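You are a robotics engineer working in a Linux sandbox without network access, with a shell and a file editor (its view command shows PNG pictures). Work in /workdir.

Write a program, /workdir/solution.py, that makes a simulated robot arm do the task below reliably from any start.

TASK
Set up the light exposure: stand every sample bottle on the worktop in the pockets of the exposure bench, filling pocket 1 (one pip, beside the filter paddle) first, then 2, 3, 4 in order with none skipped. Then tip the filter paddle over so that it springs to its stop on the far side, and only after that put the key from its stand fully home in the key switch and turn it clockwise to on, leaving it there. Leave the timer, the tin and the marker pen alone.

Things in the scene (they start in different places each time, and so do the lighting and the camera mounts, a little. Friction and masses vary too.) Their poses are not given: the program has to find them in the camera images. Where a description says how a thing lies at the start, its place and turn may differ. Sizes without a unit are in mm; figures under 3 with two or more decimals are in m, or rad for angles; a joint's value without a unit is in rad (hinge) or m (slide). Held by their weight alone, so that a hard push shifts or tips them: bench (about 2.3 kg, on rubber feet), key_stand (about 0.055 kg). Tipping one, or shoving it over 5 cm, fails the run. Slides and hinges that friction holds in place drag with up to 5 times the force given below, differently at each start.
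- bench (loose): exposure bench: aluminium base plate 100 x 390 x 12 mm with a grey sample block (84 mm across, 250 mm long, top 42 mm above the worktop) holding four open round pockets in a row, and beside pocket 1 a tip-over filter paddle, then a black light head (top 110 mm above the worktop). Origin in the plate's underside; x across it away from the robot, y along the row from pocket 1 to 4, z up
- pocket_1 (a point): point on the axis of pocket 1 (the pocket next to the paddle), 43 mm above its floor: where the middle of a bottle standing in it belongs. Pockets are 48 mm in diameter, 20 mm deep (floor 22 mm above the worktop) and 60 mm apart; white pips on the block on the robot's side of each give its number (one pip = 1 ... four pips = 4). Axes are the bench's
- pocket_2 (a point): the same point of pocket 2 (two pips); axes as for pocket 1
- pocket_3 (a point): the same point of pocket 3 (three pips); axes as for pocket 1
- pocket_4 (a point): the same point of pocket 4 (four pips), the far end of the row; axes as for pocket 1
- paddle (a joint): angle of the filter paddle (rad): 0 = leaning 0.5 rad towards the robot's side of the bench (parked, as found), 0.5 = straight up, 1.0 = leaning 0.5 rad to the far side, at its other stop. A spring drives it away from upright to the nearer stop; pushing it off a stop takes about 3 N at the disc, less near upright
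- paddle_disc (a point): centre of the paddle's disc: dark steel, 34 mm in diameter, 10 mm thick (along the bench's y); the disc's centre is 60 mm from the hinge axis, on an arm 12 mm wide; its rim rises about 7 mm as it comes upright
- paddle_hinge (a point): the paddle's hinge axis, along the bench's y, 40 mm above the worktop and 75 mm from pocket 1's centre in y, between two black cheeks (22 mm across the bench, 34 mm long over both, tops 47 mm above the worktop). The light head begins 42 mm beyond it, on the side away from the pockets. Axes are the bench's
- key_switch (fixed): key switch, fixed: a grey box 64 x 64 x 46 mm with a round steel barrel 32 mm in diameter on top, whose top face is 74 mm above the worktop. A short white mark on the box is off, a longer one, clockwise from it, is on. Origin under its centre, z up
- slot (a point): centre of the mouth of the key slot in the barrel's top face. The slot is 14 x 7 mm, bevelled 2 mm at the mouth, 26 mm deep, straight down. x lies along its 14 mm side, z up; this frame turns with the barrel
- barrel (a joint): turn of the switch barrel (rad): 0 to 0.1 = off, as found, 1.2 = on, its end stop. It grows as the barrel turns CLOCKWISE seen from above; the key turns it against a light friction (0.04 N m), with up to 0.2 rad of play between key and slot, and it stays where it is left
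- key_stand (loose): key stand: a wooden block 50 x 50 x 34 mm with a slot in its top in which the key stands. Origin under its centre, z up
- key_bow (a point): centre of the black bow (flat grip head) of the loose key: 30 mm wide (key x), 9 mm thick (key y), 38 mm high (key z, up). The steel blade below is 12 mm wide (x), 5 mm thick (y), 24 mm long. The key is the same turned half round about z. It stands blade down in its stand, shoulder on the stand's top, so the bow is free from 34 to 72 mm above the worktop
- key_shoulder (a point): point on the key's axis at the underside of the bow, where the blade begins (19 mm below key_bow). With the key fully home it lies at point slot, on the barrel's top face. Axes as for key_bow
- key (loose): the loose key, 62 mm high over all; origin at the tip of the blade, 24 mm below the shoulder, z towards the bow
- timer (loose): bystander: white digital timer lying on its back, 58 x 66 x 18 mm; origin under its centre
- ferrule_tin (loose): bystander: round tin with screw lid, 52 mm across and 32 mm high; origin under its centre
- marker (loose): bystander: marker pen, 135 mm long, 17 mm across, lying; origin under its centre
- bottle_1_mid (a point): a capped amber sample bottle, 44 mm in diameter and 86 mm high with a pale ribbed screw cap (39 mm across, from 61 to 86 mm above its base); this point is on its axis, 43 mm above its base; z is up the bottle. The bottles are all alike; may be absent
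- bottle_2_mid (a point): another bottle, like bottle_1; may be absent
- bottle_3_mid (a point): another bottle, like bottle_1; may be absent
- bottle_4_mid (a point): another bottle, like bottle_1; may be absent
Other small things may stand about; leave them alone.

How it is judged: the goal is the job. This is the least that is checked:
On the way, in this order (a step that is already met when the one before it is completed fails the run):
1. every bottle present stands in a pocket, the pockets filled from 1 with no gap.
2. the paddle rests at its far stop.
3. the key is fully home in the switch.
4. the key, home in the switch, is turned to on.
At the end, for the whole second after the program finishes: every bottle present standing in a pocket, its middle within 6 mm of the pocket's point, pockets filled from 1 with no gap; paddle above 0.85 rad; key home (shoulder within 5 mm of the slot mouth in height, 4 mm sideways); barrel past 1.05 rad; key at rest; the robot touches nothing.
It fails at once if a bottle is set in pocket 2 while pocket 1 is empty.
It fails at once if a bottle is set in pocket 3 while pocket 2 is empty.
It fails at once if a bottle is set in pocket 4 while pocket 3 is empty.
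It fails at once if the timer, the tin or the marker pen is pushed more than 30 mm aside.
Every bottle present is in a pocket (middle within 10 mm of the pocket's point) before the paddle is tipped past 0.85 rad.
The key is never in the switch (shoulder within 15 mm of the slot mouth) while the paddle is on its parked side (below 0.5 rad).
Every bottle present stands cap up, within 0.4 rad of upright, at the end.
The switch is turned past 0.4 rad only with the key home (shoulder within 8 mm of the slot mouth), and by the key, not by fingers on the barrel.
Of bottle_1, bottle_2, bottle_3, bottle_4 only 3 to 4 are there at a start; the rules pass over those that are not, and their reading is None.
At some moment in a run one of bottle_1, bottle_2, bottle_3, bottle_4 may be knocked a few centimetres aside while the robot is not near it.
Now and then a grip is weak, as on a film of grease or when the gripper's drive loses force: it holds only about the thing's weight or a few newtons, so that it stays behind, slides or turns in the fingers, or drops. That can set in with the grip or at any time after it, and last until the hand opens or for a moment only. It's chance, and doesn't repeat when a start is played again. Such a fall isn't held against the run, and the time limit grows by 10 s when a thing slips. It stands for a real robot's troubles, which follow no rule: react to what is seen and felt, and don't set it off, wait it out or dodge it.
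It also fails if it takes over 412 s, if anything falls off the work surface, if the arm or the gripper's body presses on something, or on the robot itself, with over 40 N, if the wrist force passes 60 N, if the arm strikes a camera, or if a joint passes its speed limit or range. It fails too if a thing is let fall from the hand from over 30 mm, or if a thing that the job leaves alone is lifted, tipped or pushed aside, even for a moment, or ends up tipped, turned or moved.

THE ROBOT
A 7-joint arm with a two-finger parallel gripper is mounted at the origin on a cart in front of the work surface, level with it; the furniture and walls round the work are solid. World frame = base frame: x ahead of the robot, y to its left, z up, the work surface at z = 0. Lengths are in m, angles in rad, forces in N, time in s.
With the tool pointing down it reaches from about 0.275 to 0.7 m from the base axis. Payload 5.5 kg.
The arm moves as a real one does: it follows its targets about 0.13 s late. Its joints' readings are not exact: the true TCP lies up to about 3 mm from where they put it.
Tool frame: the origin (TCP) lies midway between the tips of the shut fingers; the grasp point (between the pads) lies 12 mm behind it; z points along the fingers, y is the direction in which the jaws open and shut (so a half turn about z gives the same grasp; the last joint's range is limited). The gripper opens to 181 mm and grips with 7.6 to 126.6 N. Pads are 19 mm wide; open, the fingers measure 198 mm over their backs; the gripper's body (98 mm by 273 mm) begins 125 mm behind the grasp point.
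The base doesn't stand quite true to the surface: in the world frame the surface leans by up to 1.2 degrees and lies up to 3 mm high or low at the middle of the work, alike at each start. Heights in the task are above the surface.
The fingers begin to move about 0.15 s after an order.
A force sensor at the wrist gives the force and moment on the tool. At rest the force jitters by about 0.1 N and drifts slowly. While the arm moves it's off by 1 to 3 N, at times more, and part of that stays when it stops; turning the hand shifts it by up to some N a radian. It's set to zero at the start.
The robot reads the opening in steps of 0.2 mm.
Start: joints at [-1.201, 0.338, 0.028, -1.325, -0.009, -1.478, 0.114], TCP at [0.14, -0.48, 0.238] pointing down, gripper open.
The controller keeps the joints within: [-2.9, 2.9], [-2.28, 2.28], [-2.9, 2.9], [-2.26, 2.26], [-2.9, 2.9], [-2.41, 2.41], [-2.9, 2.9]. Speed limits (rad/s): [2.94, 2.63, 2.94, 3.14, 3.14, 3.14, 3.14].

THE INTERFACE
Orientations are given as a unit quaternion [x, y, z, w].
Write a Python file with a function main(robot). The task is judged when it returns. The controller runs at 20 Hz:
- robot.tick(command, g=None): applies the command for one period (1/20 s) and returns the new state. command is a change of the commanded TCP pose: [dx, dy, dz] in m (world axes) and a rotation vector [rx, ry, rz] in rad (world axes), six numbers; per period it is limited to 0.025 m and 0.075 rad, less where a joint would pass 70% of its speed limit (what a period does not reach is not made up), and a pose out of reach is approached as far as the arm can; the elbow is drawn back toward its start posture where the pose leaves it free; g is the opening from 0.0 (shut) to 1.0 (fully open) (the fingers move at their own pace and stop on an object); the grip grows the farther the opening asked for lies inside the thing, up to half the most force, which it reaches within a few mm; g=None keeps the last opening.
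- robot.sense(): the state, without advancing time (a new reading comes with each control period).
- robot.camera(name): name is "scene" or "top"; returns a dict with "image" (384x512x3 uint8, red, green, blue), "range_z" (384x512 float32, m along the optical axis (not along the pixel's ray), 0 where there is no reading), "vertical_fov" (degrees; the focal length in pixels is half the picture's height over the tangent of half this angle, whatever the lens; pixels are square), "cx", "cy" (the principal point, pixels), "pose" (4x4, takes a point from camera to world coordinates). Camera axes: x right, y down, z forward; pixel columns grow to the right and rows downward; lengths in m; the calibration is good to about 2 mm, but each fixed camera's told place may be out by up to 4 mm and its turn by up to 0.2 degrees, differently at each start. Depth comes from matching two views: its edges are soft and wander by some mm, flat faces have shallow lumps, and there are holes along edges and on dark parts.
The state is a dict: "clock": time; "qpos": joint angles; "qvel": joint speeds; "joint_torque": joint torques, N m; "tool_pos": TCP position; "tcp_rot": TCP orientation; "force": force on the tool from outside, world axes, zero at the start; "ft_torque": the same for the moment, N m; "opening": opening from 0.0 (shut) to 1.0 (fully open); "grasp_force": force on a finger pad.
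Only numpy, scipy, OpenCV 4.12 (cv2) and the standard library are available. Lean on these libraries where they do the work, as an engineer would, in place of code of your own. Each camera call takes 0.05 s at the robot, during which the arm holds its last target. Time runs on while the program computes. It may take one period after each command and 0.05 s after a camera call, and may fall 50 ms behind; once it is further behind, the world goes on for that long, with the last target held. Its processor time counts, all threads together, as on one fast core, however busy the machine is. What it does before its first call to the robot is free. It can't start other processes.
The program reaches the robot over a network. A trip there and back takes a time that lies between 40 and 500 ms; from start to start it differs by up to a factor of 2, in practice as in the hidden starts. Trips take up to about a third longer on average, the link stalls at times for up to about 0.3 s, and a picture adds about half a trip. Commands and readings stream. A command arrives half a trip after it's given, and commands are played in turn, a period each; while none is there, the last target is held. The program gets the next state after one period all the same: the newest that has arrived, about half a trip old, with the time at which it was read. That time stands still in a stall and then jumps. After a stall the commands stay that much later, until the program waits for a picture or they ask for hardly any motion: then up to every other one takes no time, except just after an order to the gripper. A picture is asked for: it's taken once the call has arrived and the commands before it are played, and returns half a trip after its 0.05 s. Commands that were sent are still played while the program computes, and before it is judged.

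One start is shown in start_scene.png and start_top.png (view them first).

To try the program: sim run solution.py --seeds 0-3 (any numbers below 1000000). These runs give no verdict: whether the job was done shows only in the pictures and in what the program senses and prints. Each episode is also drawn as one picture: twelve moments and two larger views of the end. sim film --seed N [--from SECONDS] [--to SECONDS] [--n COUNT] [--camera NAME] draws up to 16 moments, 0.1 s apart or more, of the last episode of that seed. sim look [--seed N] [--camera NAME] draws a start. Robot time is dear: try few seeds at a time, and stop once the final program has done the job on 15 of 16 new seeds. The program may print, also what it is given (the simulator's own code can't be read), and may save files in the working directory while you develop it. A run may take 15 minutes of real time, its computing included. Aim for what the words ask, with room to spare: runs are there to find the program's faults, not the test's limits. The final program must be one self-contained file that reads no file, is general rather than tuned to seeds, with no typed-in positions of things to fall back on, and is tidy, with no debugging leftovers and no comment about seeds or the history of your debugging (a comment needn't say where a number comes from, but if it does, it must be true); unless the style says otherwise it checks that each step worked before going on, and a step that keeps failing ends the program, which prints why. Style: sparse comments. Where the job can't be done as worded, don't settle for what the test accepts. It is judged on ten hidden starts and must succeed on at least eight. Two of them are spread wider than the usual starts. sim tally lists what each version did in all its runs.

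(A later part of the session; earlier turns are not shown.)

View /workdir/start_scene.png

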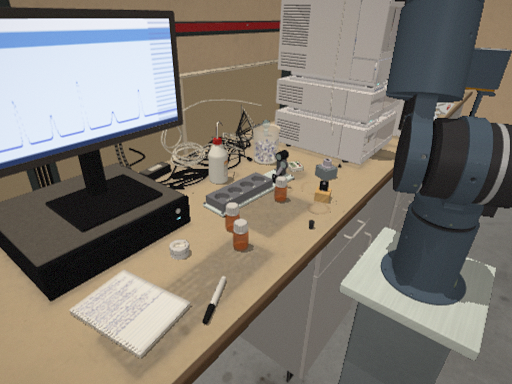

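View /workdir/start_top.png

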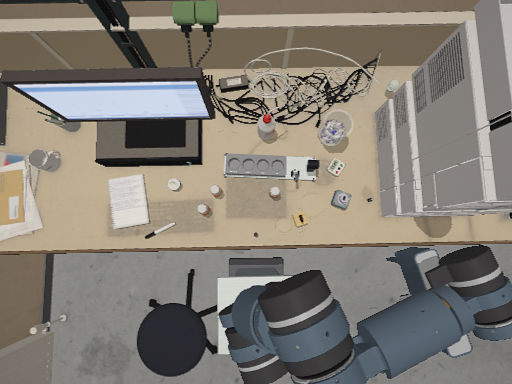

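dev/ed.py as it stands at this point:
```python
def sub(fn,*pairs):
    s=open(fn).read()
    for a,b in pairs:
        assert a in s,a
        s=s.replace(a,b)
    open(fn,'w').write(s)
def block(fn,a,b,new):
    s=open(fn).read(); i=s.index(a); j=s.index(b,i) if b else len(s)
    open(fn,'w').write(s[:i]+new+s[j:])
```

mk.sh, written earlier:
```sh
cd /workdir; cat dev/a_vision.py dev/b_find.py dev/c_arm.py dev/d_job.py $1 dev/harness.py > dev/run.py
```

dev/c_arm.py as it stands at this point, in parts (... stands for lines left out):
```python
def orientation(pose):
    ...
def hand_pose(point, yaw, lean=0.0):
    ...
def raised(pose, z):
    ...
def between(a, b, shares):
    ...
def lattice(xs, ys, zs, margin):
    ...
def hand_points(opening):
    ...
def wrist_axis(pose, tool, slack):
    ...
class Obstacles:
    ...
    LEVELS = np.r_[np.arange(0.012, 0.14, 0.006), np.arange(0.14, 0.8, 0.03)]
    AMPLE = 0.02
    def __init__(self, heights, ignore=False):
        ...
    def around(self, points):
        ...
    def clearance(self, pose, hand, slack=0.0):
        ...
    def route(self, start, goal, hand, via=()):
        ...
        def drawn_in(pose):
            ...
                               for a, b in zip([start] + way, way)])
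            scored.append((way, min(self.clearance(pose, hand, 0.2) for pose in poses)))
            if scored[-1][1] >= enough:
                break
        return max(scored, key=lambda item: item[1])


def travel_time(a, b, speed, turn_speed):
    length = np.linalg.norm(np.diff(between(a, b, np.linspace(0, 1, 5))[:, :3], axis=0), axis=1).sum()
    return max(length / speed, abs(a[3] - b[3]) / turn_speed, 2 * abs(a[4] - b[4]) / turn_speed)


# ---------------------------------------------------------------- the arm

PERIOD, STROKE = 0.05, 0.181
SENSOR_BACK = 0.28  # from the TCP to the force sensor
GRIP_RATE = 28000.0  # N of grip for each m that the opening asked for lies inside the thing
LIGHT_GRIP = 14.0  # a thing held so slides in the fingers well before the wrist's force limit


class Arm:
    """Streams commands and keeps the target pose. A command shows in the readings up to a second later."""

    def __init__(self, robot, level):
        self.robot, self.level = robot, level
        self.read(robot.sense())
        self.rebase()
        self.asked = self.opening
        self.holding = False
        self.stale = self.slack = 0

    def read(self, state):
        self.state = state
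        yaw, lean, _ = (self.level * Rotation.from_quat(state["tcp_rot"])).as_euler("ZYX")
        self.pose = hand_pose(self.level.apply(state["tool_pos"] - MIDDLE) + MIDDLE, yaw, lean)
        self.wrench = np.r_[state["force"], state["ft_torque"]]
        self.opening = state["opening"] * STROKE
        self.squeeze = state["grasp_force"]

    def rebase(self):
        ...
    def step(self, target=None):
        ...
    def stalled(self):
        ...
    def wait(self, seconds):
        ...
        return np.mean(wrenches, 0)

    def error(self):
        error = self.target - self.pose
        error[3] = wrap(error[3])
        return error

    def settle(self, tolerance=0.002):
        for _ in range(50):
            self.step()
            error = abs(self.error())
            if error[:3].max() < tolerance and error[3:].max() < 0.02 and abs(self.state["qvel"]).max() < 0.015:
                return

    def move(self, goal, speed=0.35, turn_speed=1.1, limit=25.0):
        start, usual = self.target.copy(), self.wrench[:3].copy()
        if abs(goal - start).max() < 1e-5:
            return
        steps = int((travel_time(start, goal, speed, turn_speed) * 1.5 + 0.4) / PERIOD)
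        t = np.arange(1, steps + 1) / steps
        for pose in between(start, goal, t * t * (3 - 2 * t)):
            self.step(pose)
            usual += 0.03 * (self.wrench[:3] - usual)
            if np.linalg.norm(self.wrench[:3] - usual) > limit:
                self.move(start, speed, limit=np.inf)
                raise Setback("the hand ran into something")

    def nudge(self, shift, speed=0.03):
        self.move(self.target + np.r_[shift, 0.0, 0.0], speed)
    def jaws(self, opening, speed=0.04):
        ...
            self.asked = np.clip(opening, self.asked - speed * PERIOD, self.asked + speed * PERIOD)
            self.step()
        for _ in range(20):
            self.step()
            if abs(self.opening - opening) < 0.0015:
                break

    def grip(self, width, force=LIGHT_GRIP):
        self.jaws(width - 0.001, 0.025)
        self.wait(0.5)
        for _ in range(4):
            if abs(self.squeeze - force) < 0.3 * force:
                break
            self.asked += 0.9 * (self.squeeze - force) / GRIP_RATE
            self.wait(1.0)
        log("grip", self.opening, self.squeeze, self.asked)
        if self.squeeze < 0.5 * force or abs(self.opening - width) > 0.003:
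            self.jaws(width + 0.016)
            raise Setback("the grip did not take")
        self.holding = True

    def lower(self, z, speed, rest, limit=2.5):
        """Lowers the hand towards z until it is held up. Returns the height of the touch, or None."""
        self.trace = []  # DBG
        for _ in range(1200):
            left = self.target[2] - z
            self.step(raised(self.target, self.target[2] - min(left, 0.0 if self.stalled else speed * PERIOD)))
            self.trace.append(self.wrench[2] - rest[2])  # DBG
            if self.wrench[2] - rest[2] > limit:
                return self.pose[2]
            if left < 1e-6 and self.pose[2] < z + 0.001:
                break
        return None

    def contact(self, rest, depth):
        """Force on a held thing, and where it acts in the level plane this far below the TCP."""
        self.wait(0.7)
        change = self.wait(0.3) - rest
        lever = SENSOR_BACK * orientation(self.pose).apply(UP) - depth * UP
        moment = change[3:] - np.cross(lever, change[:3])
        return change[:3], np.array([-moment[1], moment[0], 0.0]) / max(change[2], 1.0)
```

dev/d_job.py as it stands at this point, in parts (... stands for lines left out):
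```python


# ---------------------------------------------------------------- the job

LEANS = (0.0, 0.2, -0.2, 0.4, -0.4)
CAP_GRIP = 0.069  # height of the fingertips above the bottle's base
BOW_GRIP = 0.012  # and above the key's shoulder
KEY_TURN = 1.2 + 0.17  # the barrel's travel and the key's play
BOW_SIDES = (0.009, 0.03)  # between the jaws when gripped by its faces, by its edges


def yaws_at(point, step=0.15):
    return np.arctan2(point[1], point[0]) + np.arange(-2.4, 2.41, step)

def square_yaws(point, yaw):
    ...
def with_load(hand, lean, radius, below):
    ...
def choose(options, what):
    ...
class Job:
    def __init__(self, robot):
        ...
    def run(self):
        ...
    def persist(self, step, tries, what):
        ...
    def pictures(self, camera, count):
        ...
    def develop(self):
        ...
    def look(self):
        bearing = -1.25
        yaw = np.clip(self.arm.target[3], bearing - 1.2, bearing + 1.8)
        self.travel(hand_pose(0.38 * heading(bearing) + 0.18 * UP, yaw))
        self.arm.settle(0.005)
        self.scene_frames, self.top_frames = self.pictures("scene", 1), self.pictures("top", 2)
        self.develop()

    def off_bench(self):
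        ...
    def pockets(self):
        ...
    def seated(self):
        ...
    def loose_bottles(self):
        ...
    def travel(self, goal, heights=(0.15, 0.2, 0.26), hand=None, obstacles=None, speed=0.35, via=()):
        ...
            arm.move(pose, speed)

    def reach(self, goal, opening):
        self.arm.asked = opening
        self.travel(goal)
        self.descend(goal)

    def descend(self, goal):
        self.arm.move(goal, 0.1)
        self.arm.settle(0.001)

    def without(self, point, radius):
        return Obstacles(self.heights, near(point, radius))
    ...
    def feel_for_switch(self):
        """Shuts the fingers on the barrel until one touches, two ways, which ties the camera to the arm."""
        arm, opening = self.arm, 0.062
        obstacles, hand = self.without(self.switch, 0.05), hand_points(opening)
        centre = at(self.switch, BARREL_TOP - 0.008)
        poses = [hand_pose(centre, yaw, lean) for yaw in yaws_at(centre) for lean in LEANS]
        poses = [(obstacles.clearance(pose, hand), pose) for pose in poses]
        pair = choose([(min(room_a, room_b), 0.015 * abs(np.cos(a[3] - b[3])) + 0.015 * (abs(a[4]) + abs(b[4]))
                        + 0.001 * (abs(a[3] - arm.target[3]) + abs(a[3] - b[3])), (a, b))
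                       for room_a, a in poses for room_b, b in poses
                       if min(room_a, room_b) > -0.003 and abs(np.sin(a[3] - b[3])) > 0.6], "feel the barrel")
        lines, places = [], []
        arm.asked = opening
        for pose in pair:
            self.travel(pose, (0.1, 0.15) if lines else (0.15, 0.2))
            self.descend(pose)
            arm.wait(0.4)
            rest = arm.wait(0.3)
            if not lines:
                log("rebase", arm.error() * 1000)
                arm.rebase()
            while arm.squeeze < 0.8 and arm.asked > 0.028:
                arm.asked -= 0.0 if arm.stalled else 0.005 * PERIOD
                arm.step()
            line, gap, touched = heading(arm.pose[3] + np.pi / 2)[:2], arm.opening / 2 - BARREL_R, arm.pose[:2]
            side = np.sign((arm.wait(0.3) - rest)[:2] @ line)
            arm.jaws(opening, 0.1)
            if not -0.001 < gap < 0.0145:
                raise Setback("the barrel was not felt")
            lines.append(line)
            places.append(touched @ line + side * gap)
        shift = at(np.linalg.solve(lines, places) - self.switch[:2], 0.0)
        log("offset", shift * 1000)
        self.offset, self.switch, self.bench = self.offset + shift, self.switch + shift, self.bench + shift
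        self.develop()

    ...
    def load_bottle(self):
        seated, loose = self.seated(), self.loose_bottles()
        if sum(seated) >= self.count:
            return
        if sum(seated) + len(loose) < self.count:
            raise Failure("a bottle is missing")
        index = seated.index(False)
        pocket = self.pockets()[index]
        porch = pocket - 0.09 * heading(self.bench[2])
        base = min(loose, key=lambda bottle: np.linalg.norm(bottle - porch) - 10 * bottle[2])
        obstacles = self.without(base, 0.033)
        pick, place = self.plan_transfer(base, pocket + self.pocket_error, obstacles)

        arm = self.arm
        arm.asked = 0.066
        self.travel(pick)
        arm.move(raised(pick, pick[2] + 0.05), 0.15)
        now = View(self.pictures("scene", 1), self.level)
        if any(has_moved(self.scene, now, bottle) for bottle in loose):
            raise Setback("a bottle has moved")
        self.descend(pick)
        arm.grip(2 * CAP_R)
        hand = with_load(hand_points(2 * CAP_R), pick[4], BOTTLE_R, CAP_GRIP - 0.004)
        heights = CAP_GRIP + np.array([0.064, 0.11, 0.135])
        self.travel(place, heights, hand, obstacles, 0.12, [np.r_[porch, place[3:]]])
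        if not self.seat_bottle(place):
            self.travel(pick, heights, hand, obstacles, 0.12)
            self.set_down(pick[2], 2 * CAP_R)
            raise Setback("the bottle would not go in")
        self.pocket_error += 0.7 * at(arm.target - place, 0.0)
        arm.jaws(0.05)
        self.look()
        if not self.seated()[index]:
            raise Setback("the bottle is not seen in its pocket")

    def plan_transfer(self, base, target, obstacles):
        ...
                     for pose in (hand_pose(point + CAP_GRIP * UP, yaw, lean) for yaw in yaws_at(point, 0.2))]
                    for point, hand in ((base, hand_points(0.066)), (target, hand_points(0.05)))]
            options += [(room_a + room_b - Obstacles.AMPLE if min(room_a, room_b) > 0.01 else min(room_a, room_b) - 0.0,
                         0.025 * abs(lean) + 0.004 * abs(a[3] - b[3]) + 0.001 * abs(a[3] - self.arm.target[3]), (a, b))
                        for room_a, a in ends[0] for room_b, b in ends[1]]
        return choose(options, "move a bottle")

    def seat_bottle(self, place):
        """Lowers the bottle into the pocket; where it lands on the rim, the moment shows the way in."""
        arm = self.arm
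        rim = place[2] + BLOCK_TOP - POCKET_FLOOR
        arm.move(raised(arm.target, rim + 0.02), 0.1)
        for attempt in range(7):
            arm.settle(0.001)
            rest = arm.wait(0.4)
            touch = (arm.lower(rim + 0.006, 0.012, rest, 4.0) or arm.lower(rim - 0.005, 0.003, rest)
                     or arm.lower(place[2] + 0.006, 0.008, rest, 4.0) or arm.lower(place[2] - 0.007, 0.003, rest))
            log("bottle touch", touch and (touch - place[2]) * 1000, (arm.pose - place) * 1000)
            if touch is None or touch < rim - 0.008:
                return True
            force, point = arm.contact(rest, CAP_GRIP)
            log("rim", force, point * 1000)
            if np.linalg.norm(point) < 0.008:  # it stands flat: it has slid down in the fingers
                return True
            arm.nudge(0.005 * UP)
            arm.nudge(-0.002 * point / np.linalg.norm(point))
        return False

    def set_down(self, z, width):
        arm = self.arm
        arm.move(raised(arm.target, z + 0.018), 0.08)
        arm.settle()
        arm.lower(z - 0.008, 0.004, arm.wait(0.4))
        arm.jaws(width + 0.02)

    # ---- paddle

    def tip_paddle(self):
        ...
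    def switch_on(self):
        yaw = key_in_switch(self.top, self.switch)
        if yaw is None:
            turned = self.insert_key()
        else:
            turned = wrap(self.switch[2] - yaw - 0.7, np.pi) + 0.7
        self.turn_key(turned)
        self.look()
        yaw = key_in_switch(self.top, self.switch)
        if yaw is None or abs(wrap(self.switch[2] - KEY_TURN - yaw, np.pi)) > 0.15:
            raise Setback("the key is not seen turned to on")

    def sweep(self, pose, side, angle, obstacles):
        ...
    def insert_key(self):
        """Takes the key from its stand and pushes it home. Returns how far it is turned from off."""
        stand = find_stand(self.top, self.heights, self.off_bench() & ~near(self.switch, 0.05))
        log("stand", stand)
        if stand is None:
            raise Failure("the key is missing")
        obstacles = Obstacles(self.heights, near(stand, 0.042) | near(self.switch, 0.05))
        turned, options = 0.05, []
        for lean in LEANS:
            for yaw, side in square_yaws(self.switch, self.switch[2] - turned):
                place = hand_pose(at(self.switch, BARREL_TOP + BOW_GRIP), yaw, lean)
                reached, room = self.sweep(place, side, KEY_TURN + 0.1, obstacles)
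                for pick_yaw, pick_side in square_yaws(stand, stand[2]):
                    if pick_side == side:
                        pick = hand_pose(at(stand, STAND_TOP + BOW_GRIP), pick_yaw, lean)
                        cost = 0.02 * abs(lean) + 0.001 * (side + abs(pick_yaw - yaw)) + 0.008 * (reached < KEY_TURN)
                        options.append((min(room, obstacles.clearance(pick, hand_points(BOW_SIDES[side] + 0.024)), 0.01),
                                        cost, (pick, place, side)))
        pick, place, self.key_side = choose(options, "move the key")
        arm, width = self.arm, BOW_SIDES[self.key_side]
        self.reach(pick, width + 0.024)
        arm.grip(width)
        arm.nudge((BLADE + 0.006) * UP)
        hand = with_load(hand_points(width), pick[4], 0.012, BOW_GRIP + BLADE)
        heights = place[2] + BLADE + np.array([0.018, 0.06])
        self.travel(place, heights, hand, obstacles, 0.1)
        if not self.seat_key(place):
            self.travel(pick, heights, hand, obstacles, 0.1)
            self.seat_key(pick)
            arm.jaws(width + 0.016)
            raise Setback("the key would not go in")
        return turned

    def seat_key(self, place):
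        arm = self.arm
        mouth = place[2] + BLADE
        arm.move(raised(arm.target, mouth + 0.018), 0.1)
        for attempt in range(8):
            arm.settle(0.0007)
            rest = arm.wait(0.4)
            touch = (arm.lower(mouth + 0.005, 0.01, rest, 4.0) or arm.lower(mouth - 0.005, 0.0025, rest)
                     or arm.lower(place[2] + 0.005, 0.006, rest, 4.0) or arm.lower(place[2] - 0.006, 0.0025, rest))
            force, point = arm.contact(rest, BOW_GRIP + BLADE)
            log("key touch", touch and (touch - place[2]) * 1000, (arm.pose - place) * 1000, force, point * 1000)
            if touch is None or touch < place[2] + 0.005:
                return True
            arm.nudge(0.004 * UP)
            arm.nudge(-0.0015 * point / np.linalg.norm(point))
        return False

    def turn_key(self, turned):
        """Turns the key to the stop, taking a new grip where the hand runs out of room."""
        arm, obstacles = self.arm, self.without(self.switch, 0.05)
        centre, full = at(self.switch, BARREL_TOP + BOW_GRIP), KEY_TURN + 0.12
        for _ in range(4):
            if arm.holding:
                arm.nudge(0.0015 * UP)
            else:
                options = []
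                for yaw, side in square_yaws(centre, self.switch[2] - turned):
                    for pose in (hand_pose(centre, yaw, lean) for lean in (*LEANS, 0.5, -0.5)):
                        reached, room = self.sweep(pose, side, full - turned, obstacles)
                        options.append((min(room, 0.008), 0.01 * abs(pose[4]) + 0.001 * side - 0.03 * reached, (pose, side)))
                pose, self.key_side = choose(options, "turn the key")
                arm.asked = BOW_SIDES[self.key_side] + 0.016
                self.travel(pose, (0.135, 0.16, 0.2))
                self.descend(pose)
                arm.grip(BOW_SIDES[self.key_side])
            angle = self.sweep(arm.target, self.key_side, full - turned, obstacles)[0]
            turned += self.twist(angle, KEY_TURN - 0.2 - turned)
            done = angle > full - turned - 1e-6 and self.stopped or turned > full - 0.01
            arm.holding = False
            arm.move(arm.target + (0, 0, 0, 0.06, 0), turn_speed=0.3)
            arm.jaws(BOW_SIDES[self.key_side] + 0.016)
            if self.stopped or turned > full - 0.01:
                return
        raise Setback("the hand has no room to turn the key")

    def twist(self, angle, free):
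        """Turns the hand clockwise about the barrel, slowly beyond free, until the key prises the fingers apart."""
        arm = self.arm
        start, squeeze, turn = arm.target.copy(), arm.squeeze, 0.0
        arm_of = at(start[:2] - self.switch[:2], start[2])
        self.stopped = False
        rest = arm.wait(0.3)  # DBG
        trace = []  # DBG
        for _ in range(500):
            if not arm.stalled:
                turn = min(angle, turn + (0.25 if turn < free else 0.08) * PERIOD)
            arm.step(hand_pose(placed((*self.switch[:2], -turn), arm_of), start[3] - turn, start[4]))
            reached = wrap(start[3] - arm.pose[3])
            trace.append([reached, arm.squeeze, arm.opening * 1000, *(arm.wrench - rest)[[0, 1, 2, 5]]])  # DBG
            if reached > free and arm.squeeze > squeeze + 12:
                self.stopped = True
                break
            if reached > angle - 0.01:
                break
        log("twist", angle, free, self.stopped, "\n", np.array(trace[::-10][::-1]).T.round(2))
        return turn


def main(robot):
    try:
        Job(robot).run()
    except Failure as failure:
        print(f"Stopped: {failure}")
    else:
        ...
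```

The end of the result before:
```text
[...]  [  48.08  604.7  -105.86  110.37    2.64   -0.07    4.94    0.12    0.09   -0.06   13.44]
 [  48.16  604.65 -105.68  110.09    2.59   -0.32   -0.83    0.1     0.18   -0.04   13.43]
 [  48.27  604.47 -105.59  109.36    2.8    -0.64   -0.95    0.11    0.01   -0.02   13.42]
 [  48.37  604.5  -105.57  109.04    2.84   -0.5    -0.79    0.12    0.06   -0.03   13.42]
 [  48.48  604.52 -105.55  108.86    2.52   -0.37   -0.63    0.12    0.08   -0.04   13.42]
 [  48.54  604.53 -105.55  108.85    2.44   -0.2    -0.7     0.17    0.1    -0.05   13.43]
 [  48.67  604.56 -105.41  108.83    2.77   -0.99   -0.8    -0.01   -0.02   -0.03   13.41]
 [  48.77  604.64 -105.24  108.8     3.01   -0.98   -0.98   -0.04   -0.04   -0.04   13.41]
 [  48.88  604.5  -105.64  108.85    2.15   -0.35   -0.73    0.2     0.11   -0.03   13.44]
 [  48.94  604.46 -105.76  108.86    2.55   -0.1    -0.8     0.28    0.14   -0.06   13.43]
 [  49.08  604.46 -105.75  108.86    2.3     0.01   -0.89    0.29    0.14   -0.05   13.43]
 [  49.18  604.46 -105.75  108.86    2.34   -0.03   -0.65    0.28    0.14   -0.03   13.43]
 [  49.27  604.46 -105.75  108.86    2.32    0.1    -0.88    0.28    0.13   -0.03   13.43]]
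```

```bash
cd /workdir; python3 - <<'E'
import sys; sys.path.insert(0,'dev')
from ed import *
sub('dev/c_arm.py',("SENSOR_BACK = 0.28 ","SENSOR_BACK = 0.276 "),
("    return max(length / speed, abs(a[3] - b[3]) / turn_speed, 2 * abs(a[4] - b[4]) / turn_speed)",
"    swing = np.arctan2(b[1], b[0]) - np.arctan2(a[1], a[0])\n    turn = max(abs(b[3] - a[3]), 0.8 * abs(b[3] - a[3] - swing), 2 * abs(b[4] - a[4]))\n    return max(length / speed, turn / turn_speed)"),
("self.jaws(width + 0.016)\n            raise","self.jaws(max(width, self.opening) + 0.016)\n            raise"))
block('dev/c_arm.py',"    def settle","    def move",'''    def settle(self, tolerance=0.002):
        """Waits for the arm to arrive, and makes up any motion that the controller has cut short."""
        for _ in range(50):
            self.step()
            error = abs(self.error())
            resting = abs(self.state["qvel"]).max() < 0.015
            if resting and error[:3].max() < tolerance and error[3:].max() < 0.02:
                return
        log("UNSETTLED", error * 1000)
        if resting and (error[:3].max() > 0.004 or error[3:].max() > 0.02):
            goal, missing = self.target, self.error()
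            self.rebase()
            self.target[3] = goal[3] - missing[3]
            self.move(goal, 0.05)
            self.wait(1.0)

''')
block('dev/c_arm.py',"    def lower","    def contact",'''    def lower(self, stages, rest):
        """Lowers the hand in stages (z, speed) until it is held up. Returns the height of the touch, or None."""
        heights = [self.target[2]]
        for z, speed in stages:
            heights += list(np.arange(heights[-1], z, -speed * PERIOD)[1:])
        for z in heights + heights[-1:] * 16:
            while True:
                self.step(None if self.stalled else raised(self.target, z))
                if self.wrench[2] - rest[2] > 3.0:
                    return self.pose[2]
                if self.target[2] == z:
                    break
        return None

''')
sub('dev/d_job.py',("KEY_TURN = 1.2 + 0.17 ","KEY_TURN = 1.2 + 0.2 "),
("""            if not lines:
                log("rebase", arm.error() * 1000)
                arm.rebase()
""",""),("            arm.wait(0.4)\n            rest = arm.wait(0.3)\n","            rest = arm.wait(0.4)\n"),
("""        arm.asked = opening
        for pose in pair:
            self.travel(pose, (0.1, 0.15) if lines else (0.15, 0.2))
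            self.descend(pose)
""","""        for pose in pair:
            self.reach(pose, opening, (0.1, 0.15) if lines else (0.15, 0.2))
"""),
("""        arm.asked = 0.066
        self.travel(pick)
""","        self.travel(pick, 0.066)\n"),
("self.travel(place, heights, hand, obstacles, 0.12, [np.r_[porch, place[3:]]])","self.route(place, heights, hand, obstacles, 0.14, [np.r_[porch, place[3:]]])"),
("self.travel(pick, heights, hand, obstacles, 0.12)","self.route(pick, heights, hand, obstacles, 0.14)"),
("self.travel(place, heights, hand, obstacles, 0.1)","self.route(place, heights, hand, obstacles, 0.1)"),
("self.travel(pick, heights, hand, obstacles, 0.1)","self.route(pick, heights, hand, obstacles, 0.1)"),
("self.travel(hand_pose(0.38 * heading(bearing) + 0.18 * UP, yaw))","self.travel(hand_pose(0.38 * heading(bearing) + 0.18 * UP, yaw), self.arm.asked)"),
("arm.lower(z - 0.008, 0.004, arm.wait(0.4))","arm.lower([(z - 0.008, 0.004)], arm.wait(0.4))"),
)
block('dev/d_job.py',"    def travel","    def descend",'''    def route(self, goal, heights, hand, obstacles, speed, via=(), opening=None):
        """Up, then across at the lowest of the heights that has room, to above goal."""
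        arm, routes = self.arm, []
        for z in heights:
            start = raised(arm.target, z)
            way, room = obstacles.route(start, raised(goal, max(z, goal[2])), hand, [raised(v, z) for v in via])
            routes.append((start, way, room))
            if room > 0.004:
                break
        start, way, room = max(routes, key=lambda route: route[2])
        log("travel", start[2], len(way), room)
        if room < -0.008:
            raise Failure("there is no free way for the hand")
        arm.move(start, min(speed, 0.15))
        if opening is not None:
            arm.asked = opening
        for pose in way:
            arm.move(pose, speed)

    def travel(self, goal, opening, heights=(0.15, 0.2, 0.26)):
        self.route(goal, heights, hand_points(opening), self.obstacles, 0.35, opening=opening)

    def reach(self, goal, opening, heights=(0.15, 0.2, 0.26)):
        self.travel(goal, opening, heights)
        self.descend(goal)

''')
block('dev/d_job.py',"    def seat_bottle","    def set_down",'''    def seat_bottle(self, place):
        """Lowers the bottle into the pocket; where it lands on the rim, the moment shows the way in."""
        arm = self.arm
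        rim = place[2] + BLOCK_TOP - POCKET_FLOOR
        stages = [(rim + 0.005, 0.012), (rim - 0.002, 0.003), (place[2] + 0.005, 0.008), (place[2] - 0.007, 0.003)]
        arm.move(raised(arm.target, rim + 0.02), 0.1)
        arm.settle(0.001)
        rest = arm.wait(0.4)
        for _ in range(8):
            touch = arm.lower(stages, rest)
            log("bottle touch", touch and (touch - place[2]) * 1000, (arm.pose - place) * 1000)
            if touch is None or touch < place[2] + 0.006:
                return True
            force, point = arm.contact(rest, CAP_GRIP)
            log("rim", force, point * 1000)
            if force[2] < 3.0:
                continue
            if np.linalg.norm(point) < 0.008 and touch < rim - 0.003:  # slid down in the fingers, on the floor
                return True
            arm.nudge(0.005 * UP)
            arm.nudge(-0.0023 * point / np.linalg.norm(point))
            arm.settle(0.001)
            rest = arm.wait(0.4)
        return False

''')
block('dev/d_job.py',"    def turn_key","def main",'''    def turn_key(self, turned):
        """Turns the key until it is felt at the stop, taking a new grip where the hand runs out of room."""
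        arm, obstacles = self.arm, self.without(self.switch, 0.05)
        centre, most = at(self.switch, BARREL_TOP + BOW_GRIP), KEY_TURN + 0.25
        for _ in range(4):
            if arm.holding:
                arm.move(raised(arm.target, arm.pose[2] + 0.0015), 0.03)
            else:
                options = []
                for yaw, side in square_yaws(centre, self.switch[2] - turned):
                    for pose in (hand_pose(centre, yaw, lean) for lean in (*LEANS, 0.5, -0.5)):
                        reached, room = self.sweep(pose, side, most - turned, obstacles)
                        cost = 0.01 * abs(pose[4]) + 0.001 * side - 0.03 * reached
                        options.append((min(room, 0.008), cost, (pose, side)))
                pose, self.key_side = choose(options, "turn the key")
                self.reach(pose, BOW_SIDES[self.key_side] + 0.018, (0.135, 0.16, 0.2))
                arm.grip(BOW_SIDES[self.key_side])
            angle = self.sweep(arm.target, self.key_side, most - turned, obstacles)[0]
            stopped = self.twist(angle, KEY_TURN - 0.15 - turned)
            arm.holding = False
            arm.move(arm.target + (0, 0, 0, 0.1, 0), turn_speed=0.3)
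            arm.jaws(BOW_SIDES[self.key_side] + 0.018)
            if stopped:
                return
            if turned + angle > most - 0.001:
                raise Setback("the stop of the switch was not felt")
            turned = min(turned + angle - 0.1, KEY_TURN - 0.25)
        raise Setback("the hand has no room to turn the key")

    def twist(self, angle, free):
        """Turns the hand clockwise about the barrel, slowly beyond free. Returns whether it met the stop."""
        arm = self.arm
        start, turn, torques, late = arm.target.copy(), 0.0, [], 0
        radius = at(start[:2] - self.switch[:2], start[2])
        trace = []  # DBG
        while late < 20:
            if not arm.stalled:
                turn = min(angle, turn + (0.25 if turn < free - 0.1 else 0.08) * PERIOD)
                late += turn == angle
            arm.step(hand_pose(placed((*self.switch[:2], -turn), radius), start[3] - turn, start[4]))
            sensor = arm.pose[:3] - SENSOR_BACK * orientation(arm.pose).apply(UP) - at(self.switch, 0.0)
            torques.append(arm.wrench[5] + np.cross(sensor, arm.wrench[:3])[2])
            rise = np.median(torques[-4:]) - np.percentile(torques[-50:], 20)
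            trace.append([wrap(start[3] - arm.pose[3]), rise, arm.squeeze, *arm.wrench[:3]])  # DBG
            if wrap(start[3] - arm.pose[3]) > free and rise > 0.35 + 0.3 * abs(start[4]):
                break
        log("twist", angle, free, late, "\\n", np.array(trace[::-10][::-1]).T.round(2))
        return late < 20


''')
sub('dev/d_job.py',("self.sweep(place, side, KEY_TURN + 0.1, obstacles)","self.sweep(place, side, KEY_TURN + 0.15, obstacles)"),("(reached < KEY_TURN)","(reached < KEY_TURN + 0.1)"),
("turned = wrap(self.switch[2] - yaw - 0.7, np.pi) + 0.7","turned = np.clip(wrap(self.switch[2] - yaw - 0.7, np.pi) + 0.7, 0.05, KEY_TURN - 0.3)"),
("abs(wrap(self.switch[2] - KEY_TURN - yaw, np.pi)) > 0.15","abs(wrap(self.switch[2] - KEY_TURN + 0.1 - yaw, np.pi)) > 0.4"))
E
cat > dev/exp2.py <<'E'

def main(robot):
    j=Job(robot); j.feel_for_switch(); arm=j.arm
    stand=find_stand(j.top,j.heights,j.off_bench()&~near(j.switch,.05))
    for side,offs in ((0,[(0,0),(2,0),(-2,0),(3,0),(-3.5,0),(5,0),(0,2),(0,-2),(0,3),(0,-3.5),(0,5),(2.5,2.5),(-4,3)]),(1,[(0,0),(2.5,0),(-4,0),(0,2),(0,-2),(0,3),(0,-3.5),(0,5),(-2.5,2.5)])):
        pick=hand_pose(at(stand,STAND_TOP+BOW_GRIP),stand[2]-side*np.pi/2); w=BOW_SIDES[side]
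        j.reach(pick,w+.024); arm.grip(w); arm.nudge(.08*UP,.06)
        place=hand_pose(at(j.switch,BARREL_TOP+BOW_GRIP),j.switch[2]-.05-side*np.pi/2); mouth=place[2]+BLADE
        arm.move(raised(place,.126),.1)
        for o in offs:
            R=Rotation.from_euler('z',j.switch[2]-.05)
            arm.move(raised(place,mouth+.004)+np.r_[R.apply([*o,0])*.001,0,0],.03); arm.wait(1.2); rest=arm.wait(.4)
            t=arm.lower([(mouth-.006,.0025)],rest); f,p=arm.contact(rest,BOW_GRIP+BLADE)
            log(side,o,'touch',t and round((t-mouth)*1e3,1),'pose',R.inv().apply(arm.pose[:3]-raised(place,mouth)[:3]).round(4)*1e3,'F',R.inv().apply(f).round(1),'pt',R.inv().apply(p).round(4)*1e3)
            arm.move(raised(arm.target,mouth+.004),.03)
        arm.move(raised(arm.target,.126),.05); arm.move(raised(pick,.126),.1); arm.move(raised(pick,pick[2]+.03),.1); arm.wait(1.2)
        log(arm.lower([(pick[2]-.004,.004)],arm.wait(.4)),pick[2]); arm.jaws(w+.02)
E
sh dev/mk.sh dev/exp2.py; sim run dev/run.py --seeds 10 2>&1 | grep -v 'travel'
```

```text
seed 10: stopped at 176.22 s: the program stopped with an error, or used up its computing time (176.22 s, 1.71 s of it while the program computed)
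  peaks (forces smoothed over 0.04 s; joint_speed as a share of its limit): {'wrist_N': 24.82, 'joint_speed': 0.28}
  printed:
    Traceback (most recent call last):
      File "/workdir/dev/run.py", line 1071, in main
        _main(_Rec(robot))
        ~~~~~^^^^^^^^^^^^^
      File "/workdir/dev/run.py", line 1036, in main
        j.reach(pick,w+.024); arm.grip(w); arm.nudge(.08*UP,.06)
                              ~~~~~~~~^^^
      File "/workdir/dev/run.py", line 598, in grip
        raise Setback("the grip did not take")
    program.Setback: the grip did not take
    LOG b9e98a
       3.7 bench [ 0.653  -0.0067 -0.171 ] switch [ 0.437  -0.0571  0.2765] slope [-0.004   0.0099]
       3.8 choose feel the barrel 0.02 0.0026 (array([ 0.437 , -0.0571,  0.066 , -1.3299,  0.    ]), array([ 0.437 , -0.0571,  0.066 ,  0.1701,  0.    ]))
      11.9 UNSETTLED [0.1669 0.3087 0.436  0.0839 1.1124]
      34.8 offset [ 0.6644 -1.1643  0.    ]
      43.8 grip 0.009 10.9718 0.0087
      58.0 0 (0, 0) touch None pose [-0.5 -0.2 -5.8] F [ 0.2  0.1 -0.1] pt [-58.2 -17.1   0. ]
      64.6 0 (2, 0) touch -0.4 pose [ 2.4 -0.4 -1.3] F [-2.4  1.4 18.7] pt [2.1 3.  0. ]
      73.5 0 (-2, 0) touch None pose [-2.1 -0.2 -5.6] F [-0.5  0.3  0.3] pt [ 165.8 -100.     0. ]
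      80.5 0 (3, 0) touch -0.9 pose [ 3.3 -0.5 -1.4] F [-3.5  1.3 24.7] pt [-1.2  5.9  0. ]
      87.8 0 (-3.5, 0) touch -2.1 pose [-3.6 -0.1 -3.6] F [-2.2 -1.1  0.7] pt [-51.9 100.9   0. ]
      95.0 0 (5, 0) touch -1.0 pose [ 5.2 -0.8 -1.6] F [-3.   1.8 23.8] pt [-1.2  5.2  0. ]
     102.3 0 (0, 2) touch -1.8 pose [ 0.1  1.4 -2.6] F [-4.3  0.9 23.9] pt [12.   6.7  0. ]
     109.6 0 (0, -2) touch -2.2 pose [ 0.3 -2.6 -2.8] F [-3.9  1.7 24.8] pt [6.9 5.7 0. ]
     117.1 0 (0, 3) touch -2.4 pose [ 0.1  2.4 -3.1] F [-4.2  0.3 23.4] pt [7.3 1.9 0. ]
     124.6 0 (0, -3.5) touch -2.2 pose [ 0.2 -4.2 -3. ] F [-2.7  1.2 20.2] pt [1.9 9.1 0. ]
     132.5 0 (0, 5) touch -2.7 pose [ 0.1  4.5 -3.4] F [-3.2  0.6 23. ] pt [8.5 5.5 0. ]
     140.1 0 (2.5, 2.5) touch -2.9 pose [ 2.7  1.8 -3.7] F [-3.7 -0.  21.9] pt [4.5 2.3 0. ]
     148.5 0 (-4, 3) touch -4.5 pose [-3.9  2.6 -5.1] F [-2.2 -0.3 14.9] pt [8.2 6.3 0. ]
     159.3 0.067 0.046
     174.9 grip 0.0272 0.0 0.0272
seed 10 drawn, picture: /workdir/pics/film_22_10.png
1 run
```

```bash
cd /workdir; python3 - <<'E'
import sys; sys.path.insert(0,'dev')
from ed import *
sub('dev/c_arm.py',('np.r_[state["force"], state["ft_torque"]]','self.level.apply([state["force"], state["ft_torque"]]).ravel()'),
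("LIGHT_GRIP = 14.0  # a thing held so slides in the fingers well before the wrist's force limit\n","LIGHT_GRIP = 14.0  # a thing held so slides in the fingers well before the wrist's force limit\nFIRM_GRIP = 50.0\n"),
("def grip(self, width, force=LIGHT_GRIP):","def grip(self, width):"),("self.squeeze - force) < 0.3 * force","self.squeeze - LIGHT_GRIP) < 4.0"),("(self.squeeze - force) / GRIP","(self.squeeze - LIGHT_GRIP) / GRIP"),("0.5 * force or","0.5 * LIGHT_GRIP or"),
("""        self.holding = True

""","""        self.holding, self.light = True, self.asked

    def hold(self, force):
        self.asked = self.light - (force - LIGHT_GRIP) / GRIP_RATE

"""),
("        self.asked = self.opening\n","        self.asked = self.light = self.opening\n"),
("    def contact(",'''    def feel_along(self, direction, distance):
        """Creeps sideways until something is met. Returns the TCP at the touch, or None."""
        self.wait(0.5)
        rest, start, gone = self.wait(0.4), self.target, 0.0
        while gone < distance + 0.0015:
            gone += 0.0 if self.stalled else 0.0015 * PERIOD
            self.step(start + np.r_[gone * direction, 0.0, 0.0])
            if (rest - self.wrench)[:3] @ direction > 2.0:
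                return self.pose[:3]
        return None

    def contact('''))
block('dev/d_job.py',"        if not self.seat_key(place):","    def turn_key",'''        self.seat_key(place, obstacles)
        return turned

    def seat_key(self, place, obstacles):
        """Lowers the key into the slot. After a miss, the blade is felt against the barrel to aim it anew."""
        arm, mouth = self.arm, place[2] + BLADE
        for _ in range(4):
            arm.move(raised(place, max(arm.target[2], mouth + 0.012)), 0.05)
            arm.move(raised(place, mouth + 0.012), 0.1)
            arm.settle(0.001)
            arm.wait(0.5)
            rest = arm.wait(0.4)
            touch = arm.lower([(mouth + 0.0025, 0.005)], rest)
            if touch is None:
                arm.hold(FIRM_GRIP)  # keeps the key straight if it misses
                touch = arm.lower([(mouth - 0.005, 0.0012)], rest)
                arm.hold(LIGHT_GRIP)
            if touch is None:
                touch = arm.lower([(place[2] + 0.004, 0.007), (place[2] - 0.006, 0.0025)], rest)
            log("key touch", touch and (touch - place[2]) * 1000, (arm.pose - place) * 1000, arm.wrench - rest)
            if touch is None or touch < mouth - 0.008:
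                arm.lower([(place[2] - 0.002, 0.003)], rest, 12.0)
                log("home", (arm.pose - place) * 1000, arm.wrench - rest)
                return
            place = self.aim_key(raised(place, min(touch, mouth + 0.004)), obstacles)
            place[2], mouth = touch - BLADE, touch
        raise Failure("the key would not go into the slot")

    def aim_key(self, pose, obstacles):
        """Corrects pose, which has the blade's tip level with the barrel's top, to lie over the slot."""
        arm, hand = self.arm, hand_points(BOW_SIDES[self.key_side])
        for quarter in (0, 1):
            half = (0.006, 0.0025)[(quarter + self.key_side) % 2]
            outward = max((sign * heading(pose[3] + quarter * np.pi / 2) for sign in (1, -1)),
                          key=lambda d: obstacles.clearance(pose + np.r_[0.03 * d, 0, 0], hand))
            beside = pose + np.r_[(BARREL_R + half + 0.008) * outward, 0, 0]
            arm.move(raised(arm.target, pose[2] + 0.006), 0.05)
            arm.move(raised(beside, pose[2] + 0.006), 0.05)
            arm.settle()
            if arm.lower([(pose[2] - 0.009, 0.005)], arm.wait(0.4)) is None:
                arm.hold(FIRM_GRIP)
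                touched = arm.feel_along(-outward, 0.016)
                arm.nudge(0.004 * outward)
                arm.hold(LIGHT_GRIP)
                shift = 0.0 if touched is None else (touched - pose[:3]) @ outward - BARREL_R - half
            else:
                shift = 0.01
            log("aim", outward, shift * 1000)
            pose = pose + np.r_[shift * outward, 0, 0]
        arm.move(raised(arm.target, pose[2] + 0.012), 0.05)
        return pose

''')
sub('dev/c_arm.py',("def lower(self, stages, rest):","def lower(self, stages, rest, limit=3.0):"),("rest[2] > 3.0:","rest[2] > limit:"))
sub('dev/d_job.py',("self.aim_key(raised(place, min(touch, mouth + 0.004)), obstacles)\n            place[2], mouth = touch - BLADE, touch","self.aim_key(raised(place, touch), obstacles) - (0, 0, BLADE, 0, 0)\n            mouth = touch"))
E
cat > dev/exp3.py <<'E'

_seat=Job.seat_key
def _bad(self,place,obstacles):
    _seat(self,place+np.r_[.004,.003,0,0,0],obstacles)
Job.seat_key=_bad
E
sh dev/mk.sh dev/exp3.py; sim run dev/run.py --seeds 10,14,18 2>&1 | grep -v 'moved?\|travel\|   bottle \[\|choose move a b'
```

```text
seed 10: ran (155.14 s, 3.05 s of it while the program computed)
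  peaks (forces smoothed over 0.04 s; joint_speed as a share of its limit): {'wrist_N': 32.13, 'joint_speed': 0.28}
  printed:
    LOG b9e98a
       3.9 bench [ 0.653  -0.0067 -0.171 ] switch [ 0.437  -0.0571  0.2765] slope [-0.004   0.0099]
       4.0 choose feel the barrel 0.02 0.0026 (array([ 0.437 , -0.0571,  0.066 , -1.3299,  0.    ]), array([ 0.437 , -0.0571,  0.066 ,  0.1701,  0.    ]))
      12.1 UNSETTLED [0.1612 0.304  0.4371 0.0773 1.1001]
      34.8 offset [ 0.6851 -1.1354  0.    ]
    putting a bottle in its pocket, try 1: a bottle has moved
      38.8 setback
      45.2 UNSETTLED [0.0358 0.2996 0.4395 0.0597 1.0283]
      57.5 grip 0.0383 13.5273 0.038
      69.6 bottle touch 1.1817 [ 0.0903 -0.2401  1.1817 -0.1136 -1.0935]
      89.1 grip 0.0383 13.5908 0.038
     103.6 bottle touch 0.6337 [ 0.0835 -0.4088  0.6337  0.1349 -0.9217]
     122.9 UNSETTLED [0.0482 0.2836 0.4395 0.0797 1.0935]
     125.1 grip 0.0383 13.167 0.038
     135.8 bottle touch 21.2923 [ 0.2309 -0.3354 21.2923 -0.0226 -1.6402]
     136.8 rim [-7.9176 -0.4432 30.7906] [16.8888  8.7213  0.    ]
     140.5 UNSETTLED [0.7089 0.6614 3.6719 2.202  1.6719]
     142.0 bottle touch 18.8941 [-2.4693 -1.7036 18.8941 -2.2301  3.2913]
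     143.0 rim [-5.1991 -1.4645 13.4522] [27.7785  5.8665  0.    ]
    putting a bottle in its pocket, try 1: the hand ran into something
     144.7 setback
     151.3 UNSETTLED [0.1183 0.5104 0.4357 0.066  1.0281]
    Stopped: a bottle is missing
seed 14: ran (294.32 s, 3.97 s of it while the program computed)
  peaks (forces smoothed over 0.04 s; joint_speed as a share of its limit): {'wrist_N': 28.05, 'joint_speed': 0.29}
  printed:
    LOG 9624ba
       2.9 bench [ 0.6056 -0.0622 -0.0989] switch [ 0.4593 -0.3892  0.1778] slope [-0.0037  0.008 ]
       3.0 choose feel the barrel 0.0179 0.0088 (array([ 0.4593, -0.3892,  0.066 , -1.0029,  0.    ]), array([ 0.4593, -0.3892,  0.066 , -2.0529,  0.    ]))
      22.6 UNSETTLED [0.0354 0.3003 0.4382 0.0673 1.0266]
      29.4 offset [ 2.038  -3.6857  0.    ]
      39.7 grip 0.0383 13.4573 0.038
      53.0 bottle touch 1.1532 [ 0.0835 -0.2344  1.1532 -0.3011 -1.0329]
      71.9 grip 0.0383 13.4905 0.038
      81.2 bottle touch 20.5211 [ 0.1229 -0.639  20.5211 -0.062  -1.3997]
      82.3 rim [-0.2804 -0.2435  0.2186] [93.2141 21.5594  0.    ]
      86.1 bottle touch 1.1634 [ 0.0156 -0.2291  1.1634 -0.2387 -0.8171]
     103.8 UNSETTLED [0.0499 0.288  0.4344 0.0714 1.0177]
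     105.9 grip 0.0383 13.4564 0.038
     119.6 bottle touch 1.0438 [ 0.0622 -0.3795  1.0438 -0.0861 -1.1711]
     126.9 UNSETTLED [0.1224 0.5198 0.4364 0.0669 1.5472]
     138.6 UNSETTLED [0.0455 0.265  0.4323 0.0792 0.9523]
     140.7 grip 0.0383 13.507 0.038
     157.1 bottle touch 0.8322 [ 0.0118 -0.4332  0.8322 -0.3418 -1.141 ]
     164.8 UNSETTLED [0.1162 0.5223 0.4331 0.0706 1.5317]
     167.2 bench [ 0.6076 -0.0657 -0.101 ]
     167.2 paddle 0.0861 0.0137
     167.3 choose tip the paddle 0.02 0.0013 -0.101
     174.3 UNSETTLED [0.0909 0.3319 0.4303 0.088  1.1981]
     187.3 paddle 0.0044 0.0841
     187.4 key in switch [ 0.0084 -0.0077  0.4594] [1.0539 0.9575]
     187.6 stand [ 0.41   -0.246  -0.3518]
     187.7 choose move the key 0.0035 0.0135 (array([ 0.41 , -0.246,  0.046,  1.219,  0.2  ]), array([ 0.4614, -0.3929,  0.086 ,  1.6986,  0.2   ]), 1)
     195.1 UNSETTLED [0.0728 0.3154 0.4271 0.0842 1.0487]
     198.1 grip 0.0299 13.8356 0.0296
     211.9 key touch 24.6806 [ 0.2347 -0.4857 24.6806 -0.1397 -0.6713] [-0.1711  0.8394  5.5991 -0.1542 -0.0261 -0.0082]
     227.5 aim [-0.1275  0.9918  0.    ] -2.4148
     239.3 aim [-0.9918 -0.1275  0.    ] 3.8654
     257.5 key touch -0.0281 [-0.0255 -0.406  -0.0281 -0.1623 -0.7869] [-0.3796  3.124   4.7432  0.5812  0.2488 -0.0248]
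     257.7 home [ 0.0345 -0.5671 -0.1516 -0.1497 -0.3362] [-1.8717  4.8811 12.2057  0.6376  0.5915 -0.0849]
     263.4 twist 1.0133 1.2 20 
     [[ 0.    0.05  0.17  0.26  0.37  0.5   0.62  0.75  0.87  1.    1.01]
     [ 0.01  0.05  0.09  0.17  0.16  0.1   0.06  0.03  0.    0.01 -0.09]
     [13.79 13.89 13.89 13.87 13.89 13.88 13.91 13.95 13.92 13.86 13.83]
     [-3.14  3.13  3.13  1.94  2.94  2.8   4.08  6.59  6.38  6.02 -0.82]
     [ 5.41 -0.05 -1.18  0.86 -0.11  1.42  0.06 -0.06  0.15  1.32  1.96]
     [18.49  7.78  9.77 19.6  11.47 12.72  6.91 -5.76 -4.17 -2.97 27.42]]
     265.4 choose turn the key 0.008 -0.0186 (array([ 0.4614, -0.3929,  0.086 , -0.7855, -0.2   ]), 0)
     273.4 UNSETTLED [0.0057 0.2952 0.4347 0.0855 1.0158]
     276.4 grip 0.009 10.9734 0.0087
     283.9 twist 0.6867 0.2867 9 
     [[ 0.    0.01  0.12  0.21  0.25  0.29  0.33  0.37  0.41  0.45  0.49  0.51  0.56  0.59  0.63  0.67]
     [ 0.    0.    0.13  0.15  0.16  0.13  0.03  0.01  0.01 -0.01  0.01  0.11  0.25  0.31  0.36  0.42]
     [10.97 10.92 11.59 11.56 11.56 11.56 11.56 11.56 11.55 11.55 11.55 13.52 18.46 20.92 24.22 30.75]
     [ 0.38  1.37 -1.73 -1.26 -1.24 -1.03 -1.32 -1.1  -1.29 -1.11 -1.15 -0.56  2.09  6.33  8.28  7.54]
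     [-0.46  0.92 -0.7  -1.34 -1.   -0.84 -0.84 -0.8  -0.22 -0.36 -0.45  0.56  0.92  9.74 10.62 10.66]
     [ 0.01 -0.72  8.17  6.08  6.42  6.5   6.77  7.02  7.78  7.58  7.65  6.91  2.39  4.87  3.32  4.02]]
     292.9 key in switch [0.0005 0.0022 1.7224] [0.2206 0.0613]
    Done: bottles in, paddle over, key on.
seed 18: stopped at 422.01 s: out of time (422.01 s, 5.33 s of it while the program computed)
  peaks (forces smoothed over 0.04 s; joint_speed as a share of its limit): {'wrist_N': 24.39, 'joint_speed': 0.38}
  printed:
    LOG 568a7d
       3.2 bench [ 0.6525  0.0289 -0.4608] switch [ 0.537  -0.418   0.0872] slope [-0.0044  0.01  ]
       3.3 choose feel the barrel 0.02 0.0178 (array([ 0.537 , -0.418 ,  0.066 , -1.2614, -0.2   ]), array([ 0.537 , -0.418 ,  0.066 , -2.0114, -0.2   ]))
      29.8 offset [ 1.0083 -5.4313  0.    ]
    putting a bottle in its pocket, try 1: a bottle has moved
      35.0 setback
      41.3 UNSETTLED [0.0316 0.298  0.4397 0.0616 1.0234]
      51.5 UNSETTLED [0.0568 0.2932 0.4347 0.0692 1.0734]
      53.7 grip 0.0383 13.5049 0.038
      61.5 bottle touch 21.1444 [ 0.0107 -0.4573 21.1444 -0.1853 -1.0991]
      62.6 rim [-4.368   2.6016 23.4914] [ 10.992  -14.7786   0.    ]
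      66.2 UNSETTLED [0.0518 2.2974 3.6381 3.3046 1.6323]
      67.7 bottle touch 20.429 [-1.8148 -0.4109 20.429  -3.2598  2.316 ]
      68.7 rim [-2.0763  3.7262 16.5996] [ -2.8827 -15.1482   0.    ]
      73.2 bottle touch 20.0821 [-0.8412  3.5844 20.0821  0.0933 -1.3854]
      74.2 rim [-3.277   2.1726 17.2398] [13.285  -2.1889  0.    ]
      78.2 bottle touch 19.5608 [-3.0679  4.4755 19.5608  0.4182 -1.3744]
      79.3 rim [-5.6154  0.4707 23.405 ] [16.6972  2.5715  0.    ]
      86.3 bottle touch 1.4117 [-5.265   3.8152  1.4117 -0.1437 -1.4573]
      93.6 UNSETTLED [0.1167 0.5065 0.4374 0.0637 1.3553]
     104.3 UNSETTLED [0.0388 0.2977 0.4363 0.0762 1.0171]
     106.4 grip 0.0383 13.4531 0.038
     115.1 bottle touch 21.1154 [ 0.0747 -0.4047 21.1154 -0.0898 -0.823 ]
     116.1 rim [ 0.599  -1.9468 15.977 ] [-18.3594  23.5035   0.    ]
     123.8 bottle touch 0.9953 [ 1.448  -2.1653  0.9953 -0.3081 -0.936 ]
     131.3 UNSETTLED [0.0137 0.3017 0.4378 0.0765 1.0222]
     142.2 UNSETTLED [0.0297 0.2916 0.438  0.0749 1.0613]
     144.3 grip 0.0383 13.4845 0.038
     153.4 bottle touch 21.2725 [ 0.1958 -0.2626 21.2725 -0.0802 -1.2487]
     154.5 rim [ 1.5725  1.3228 12.3397] [-31.2952  -3.806    0.    ]
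     159.1 bottle touch 20.6459 [ 2.6085 -0.1013 20.6459  0.0359 -1.5781]
     160.1 rim [0.2759 0.7319 0.1055] [ 47.9259 -74.1687   0.    ]
     163.9 bottle touch 1.2356 [ 2.3416 -0.0257  1.2356  0.1636 -1.1335]
     171.8 UNSETTLED [0.0112 0.3025 0.4357 0.0667 1.0226]
     182.9 UNSETTLED [0.0109 0.3028 0.434  0.0889 1.0266]
     185.1 grip 0.0383 12.6594 0.038
     203.7 bottle touch 1.4426 [ 0.0654 -0.1429  1.4426 -0.0671 -1.3865]
     211.9 UNSETTLED [0.1121 0.528  0.433  0.0764 0.9613]
     215.2 bench [ 0.6538  0.0238 -0.4623]
     215.2 paddle 0.0708 0.0177
     215.2 choose tip the paddle 0.02 0.001 -0.4623
     232.6 UNSETTLED [0.0023 0.3036 0.4317 0.0742 1.0222]
     234.1 paddle 0.0076 0.0842
     234.2 key in switch [ 0.0055  0.0001 -0.1556] [0.9113 0.9481]
     234.4 stand [ 0.4713 -0.301   0.2154]
     234.6 choose move the key 0.0005 0.0092 (array([ 0.4713, -0.301 ,  0.046 , -1.3554,  0.    ]), array([ 0.538 , -0.4234,  0.086 , -1.5336,  0.    ]), 1)
     243.0 grip 0.0299 14.0015 0.0296
     256.0 key touch 24.9402 [ 0.2834 -0.0395 24.9402  0.3129 -0.7196] [-0.1071  0.2463  4.2943  0.0489  0.1323 -0.006 ]
     275.7 aim [-0.0372  0.9993 -0.    ] 0.0
     295.0 aim [0.9993 0.0372 0.    ] -7.0138
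     304.2 key touch 23.9589 [-0.2226 -0.2403 23.9589 -0.0556 -0.8187] [-0.1691  0.1185  3.697   0.1114  0.0144  0.0154]
     324.2 aim [-0.0372  0.9993 -0.    ] 0.0
     338.7 aim [0.9993 0.0372 0.    ] -0.0194
     347.9 key touch 23.9782 [-0.2232 -0.2091 23.9782 -0.0944 -0.7679] [-0.1763  0.018   4.683   0.106   0.0076  0.0199]
     367.4 aim [-0.0372  0.9993 -0.    ] 0.0
     381.9 aim [0.9993 0.0372 0.    ] 0.0899
     391.2 key touch 24.0095 [-0.1994 -0.2777 24.0095 -0.0914 -0.9573] [-0.142   0.1439  4.233   0.0867 -0.0126 -0.0041]
     411.0 aim [-0.0372  0.9993 -0.    ] 0.0
seed 10 drawn, picture: /workdir/pics/film_25_10.png
seed 14 drawn, picture: /workdir/pics/film_25_14.png
seed 18 drawn, picture: /workdir/pics/film_25_18.png
3 run
```

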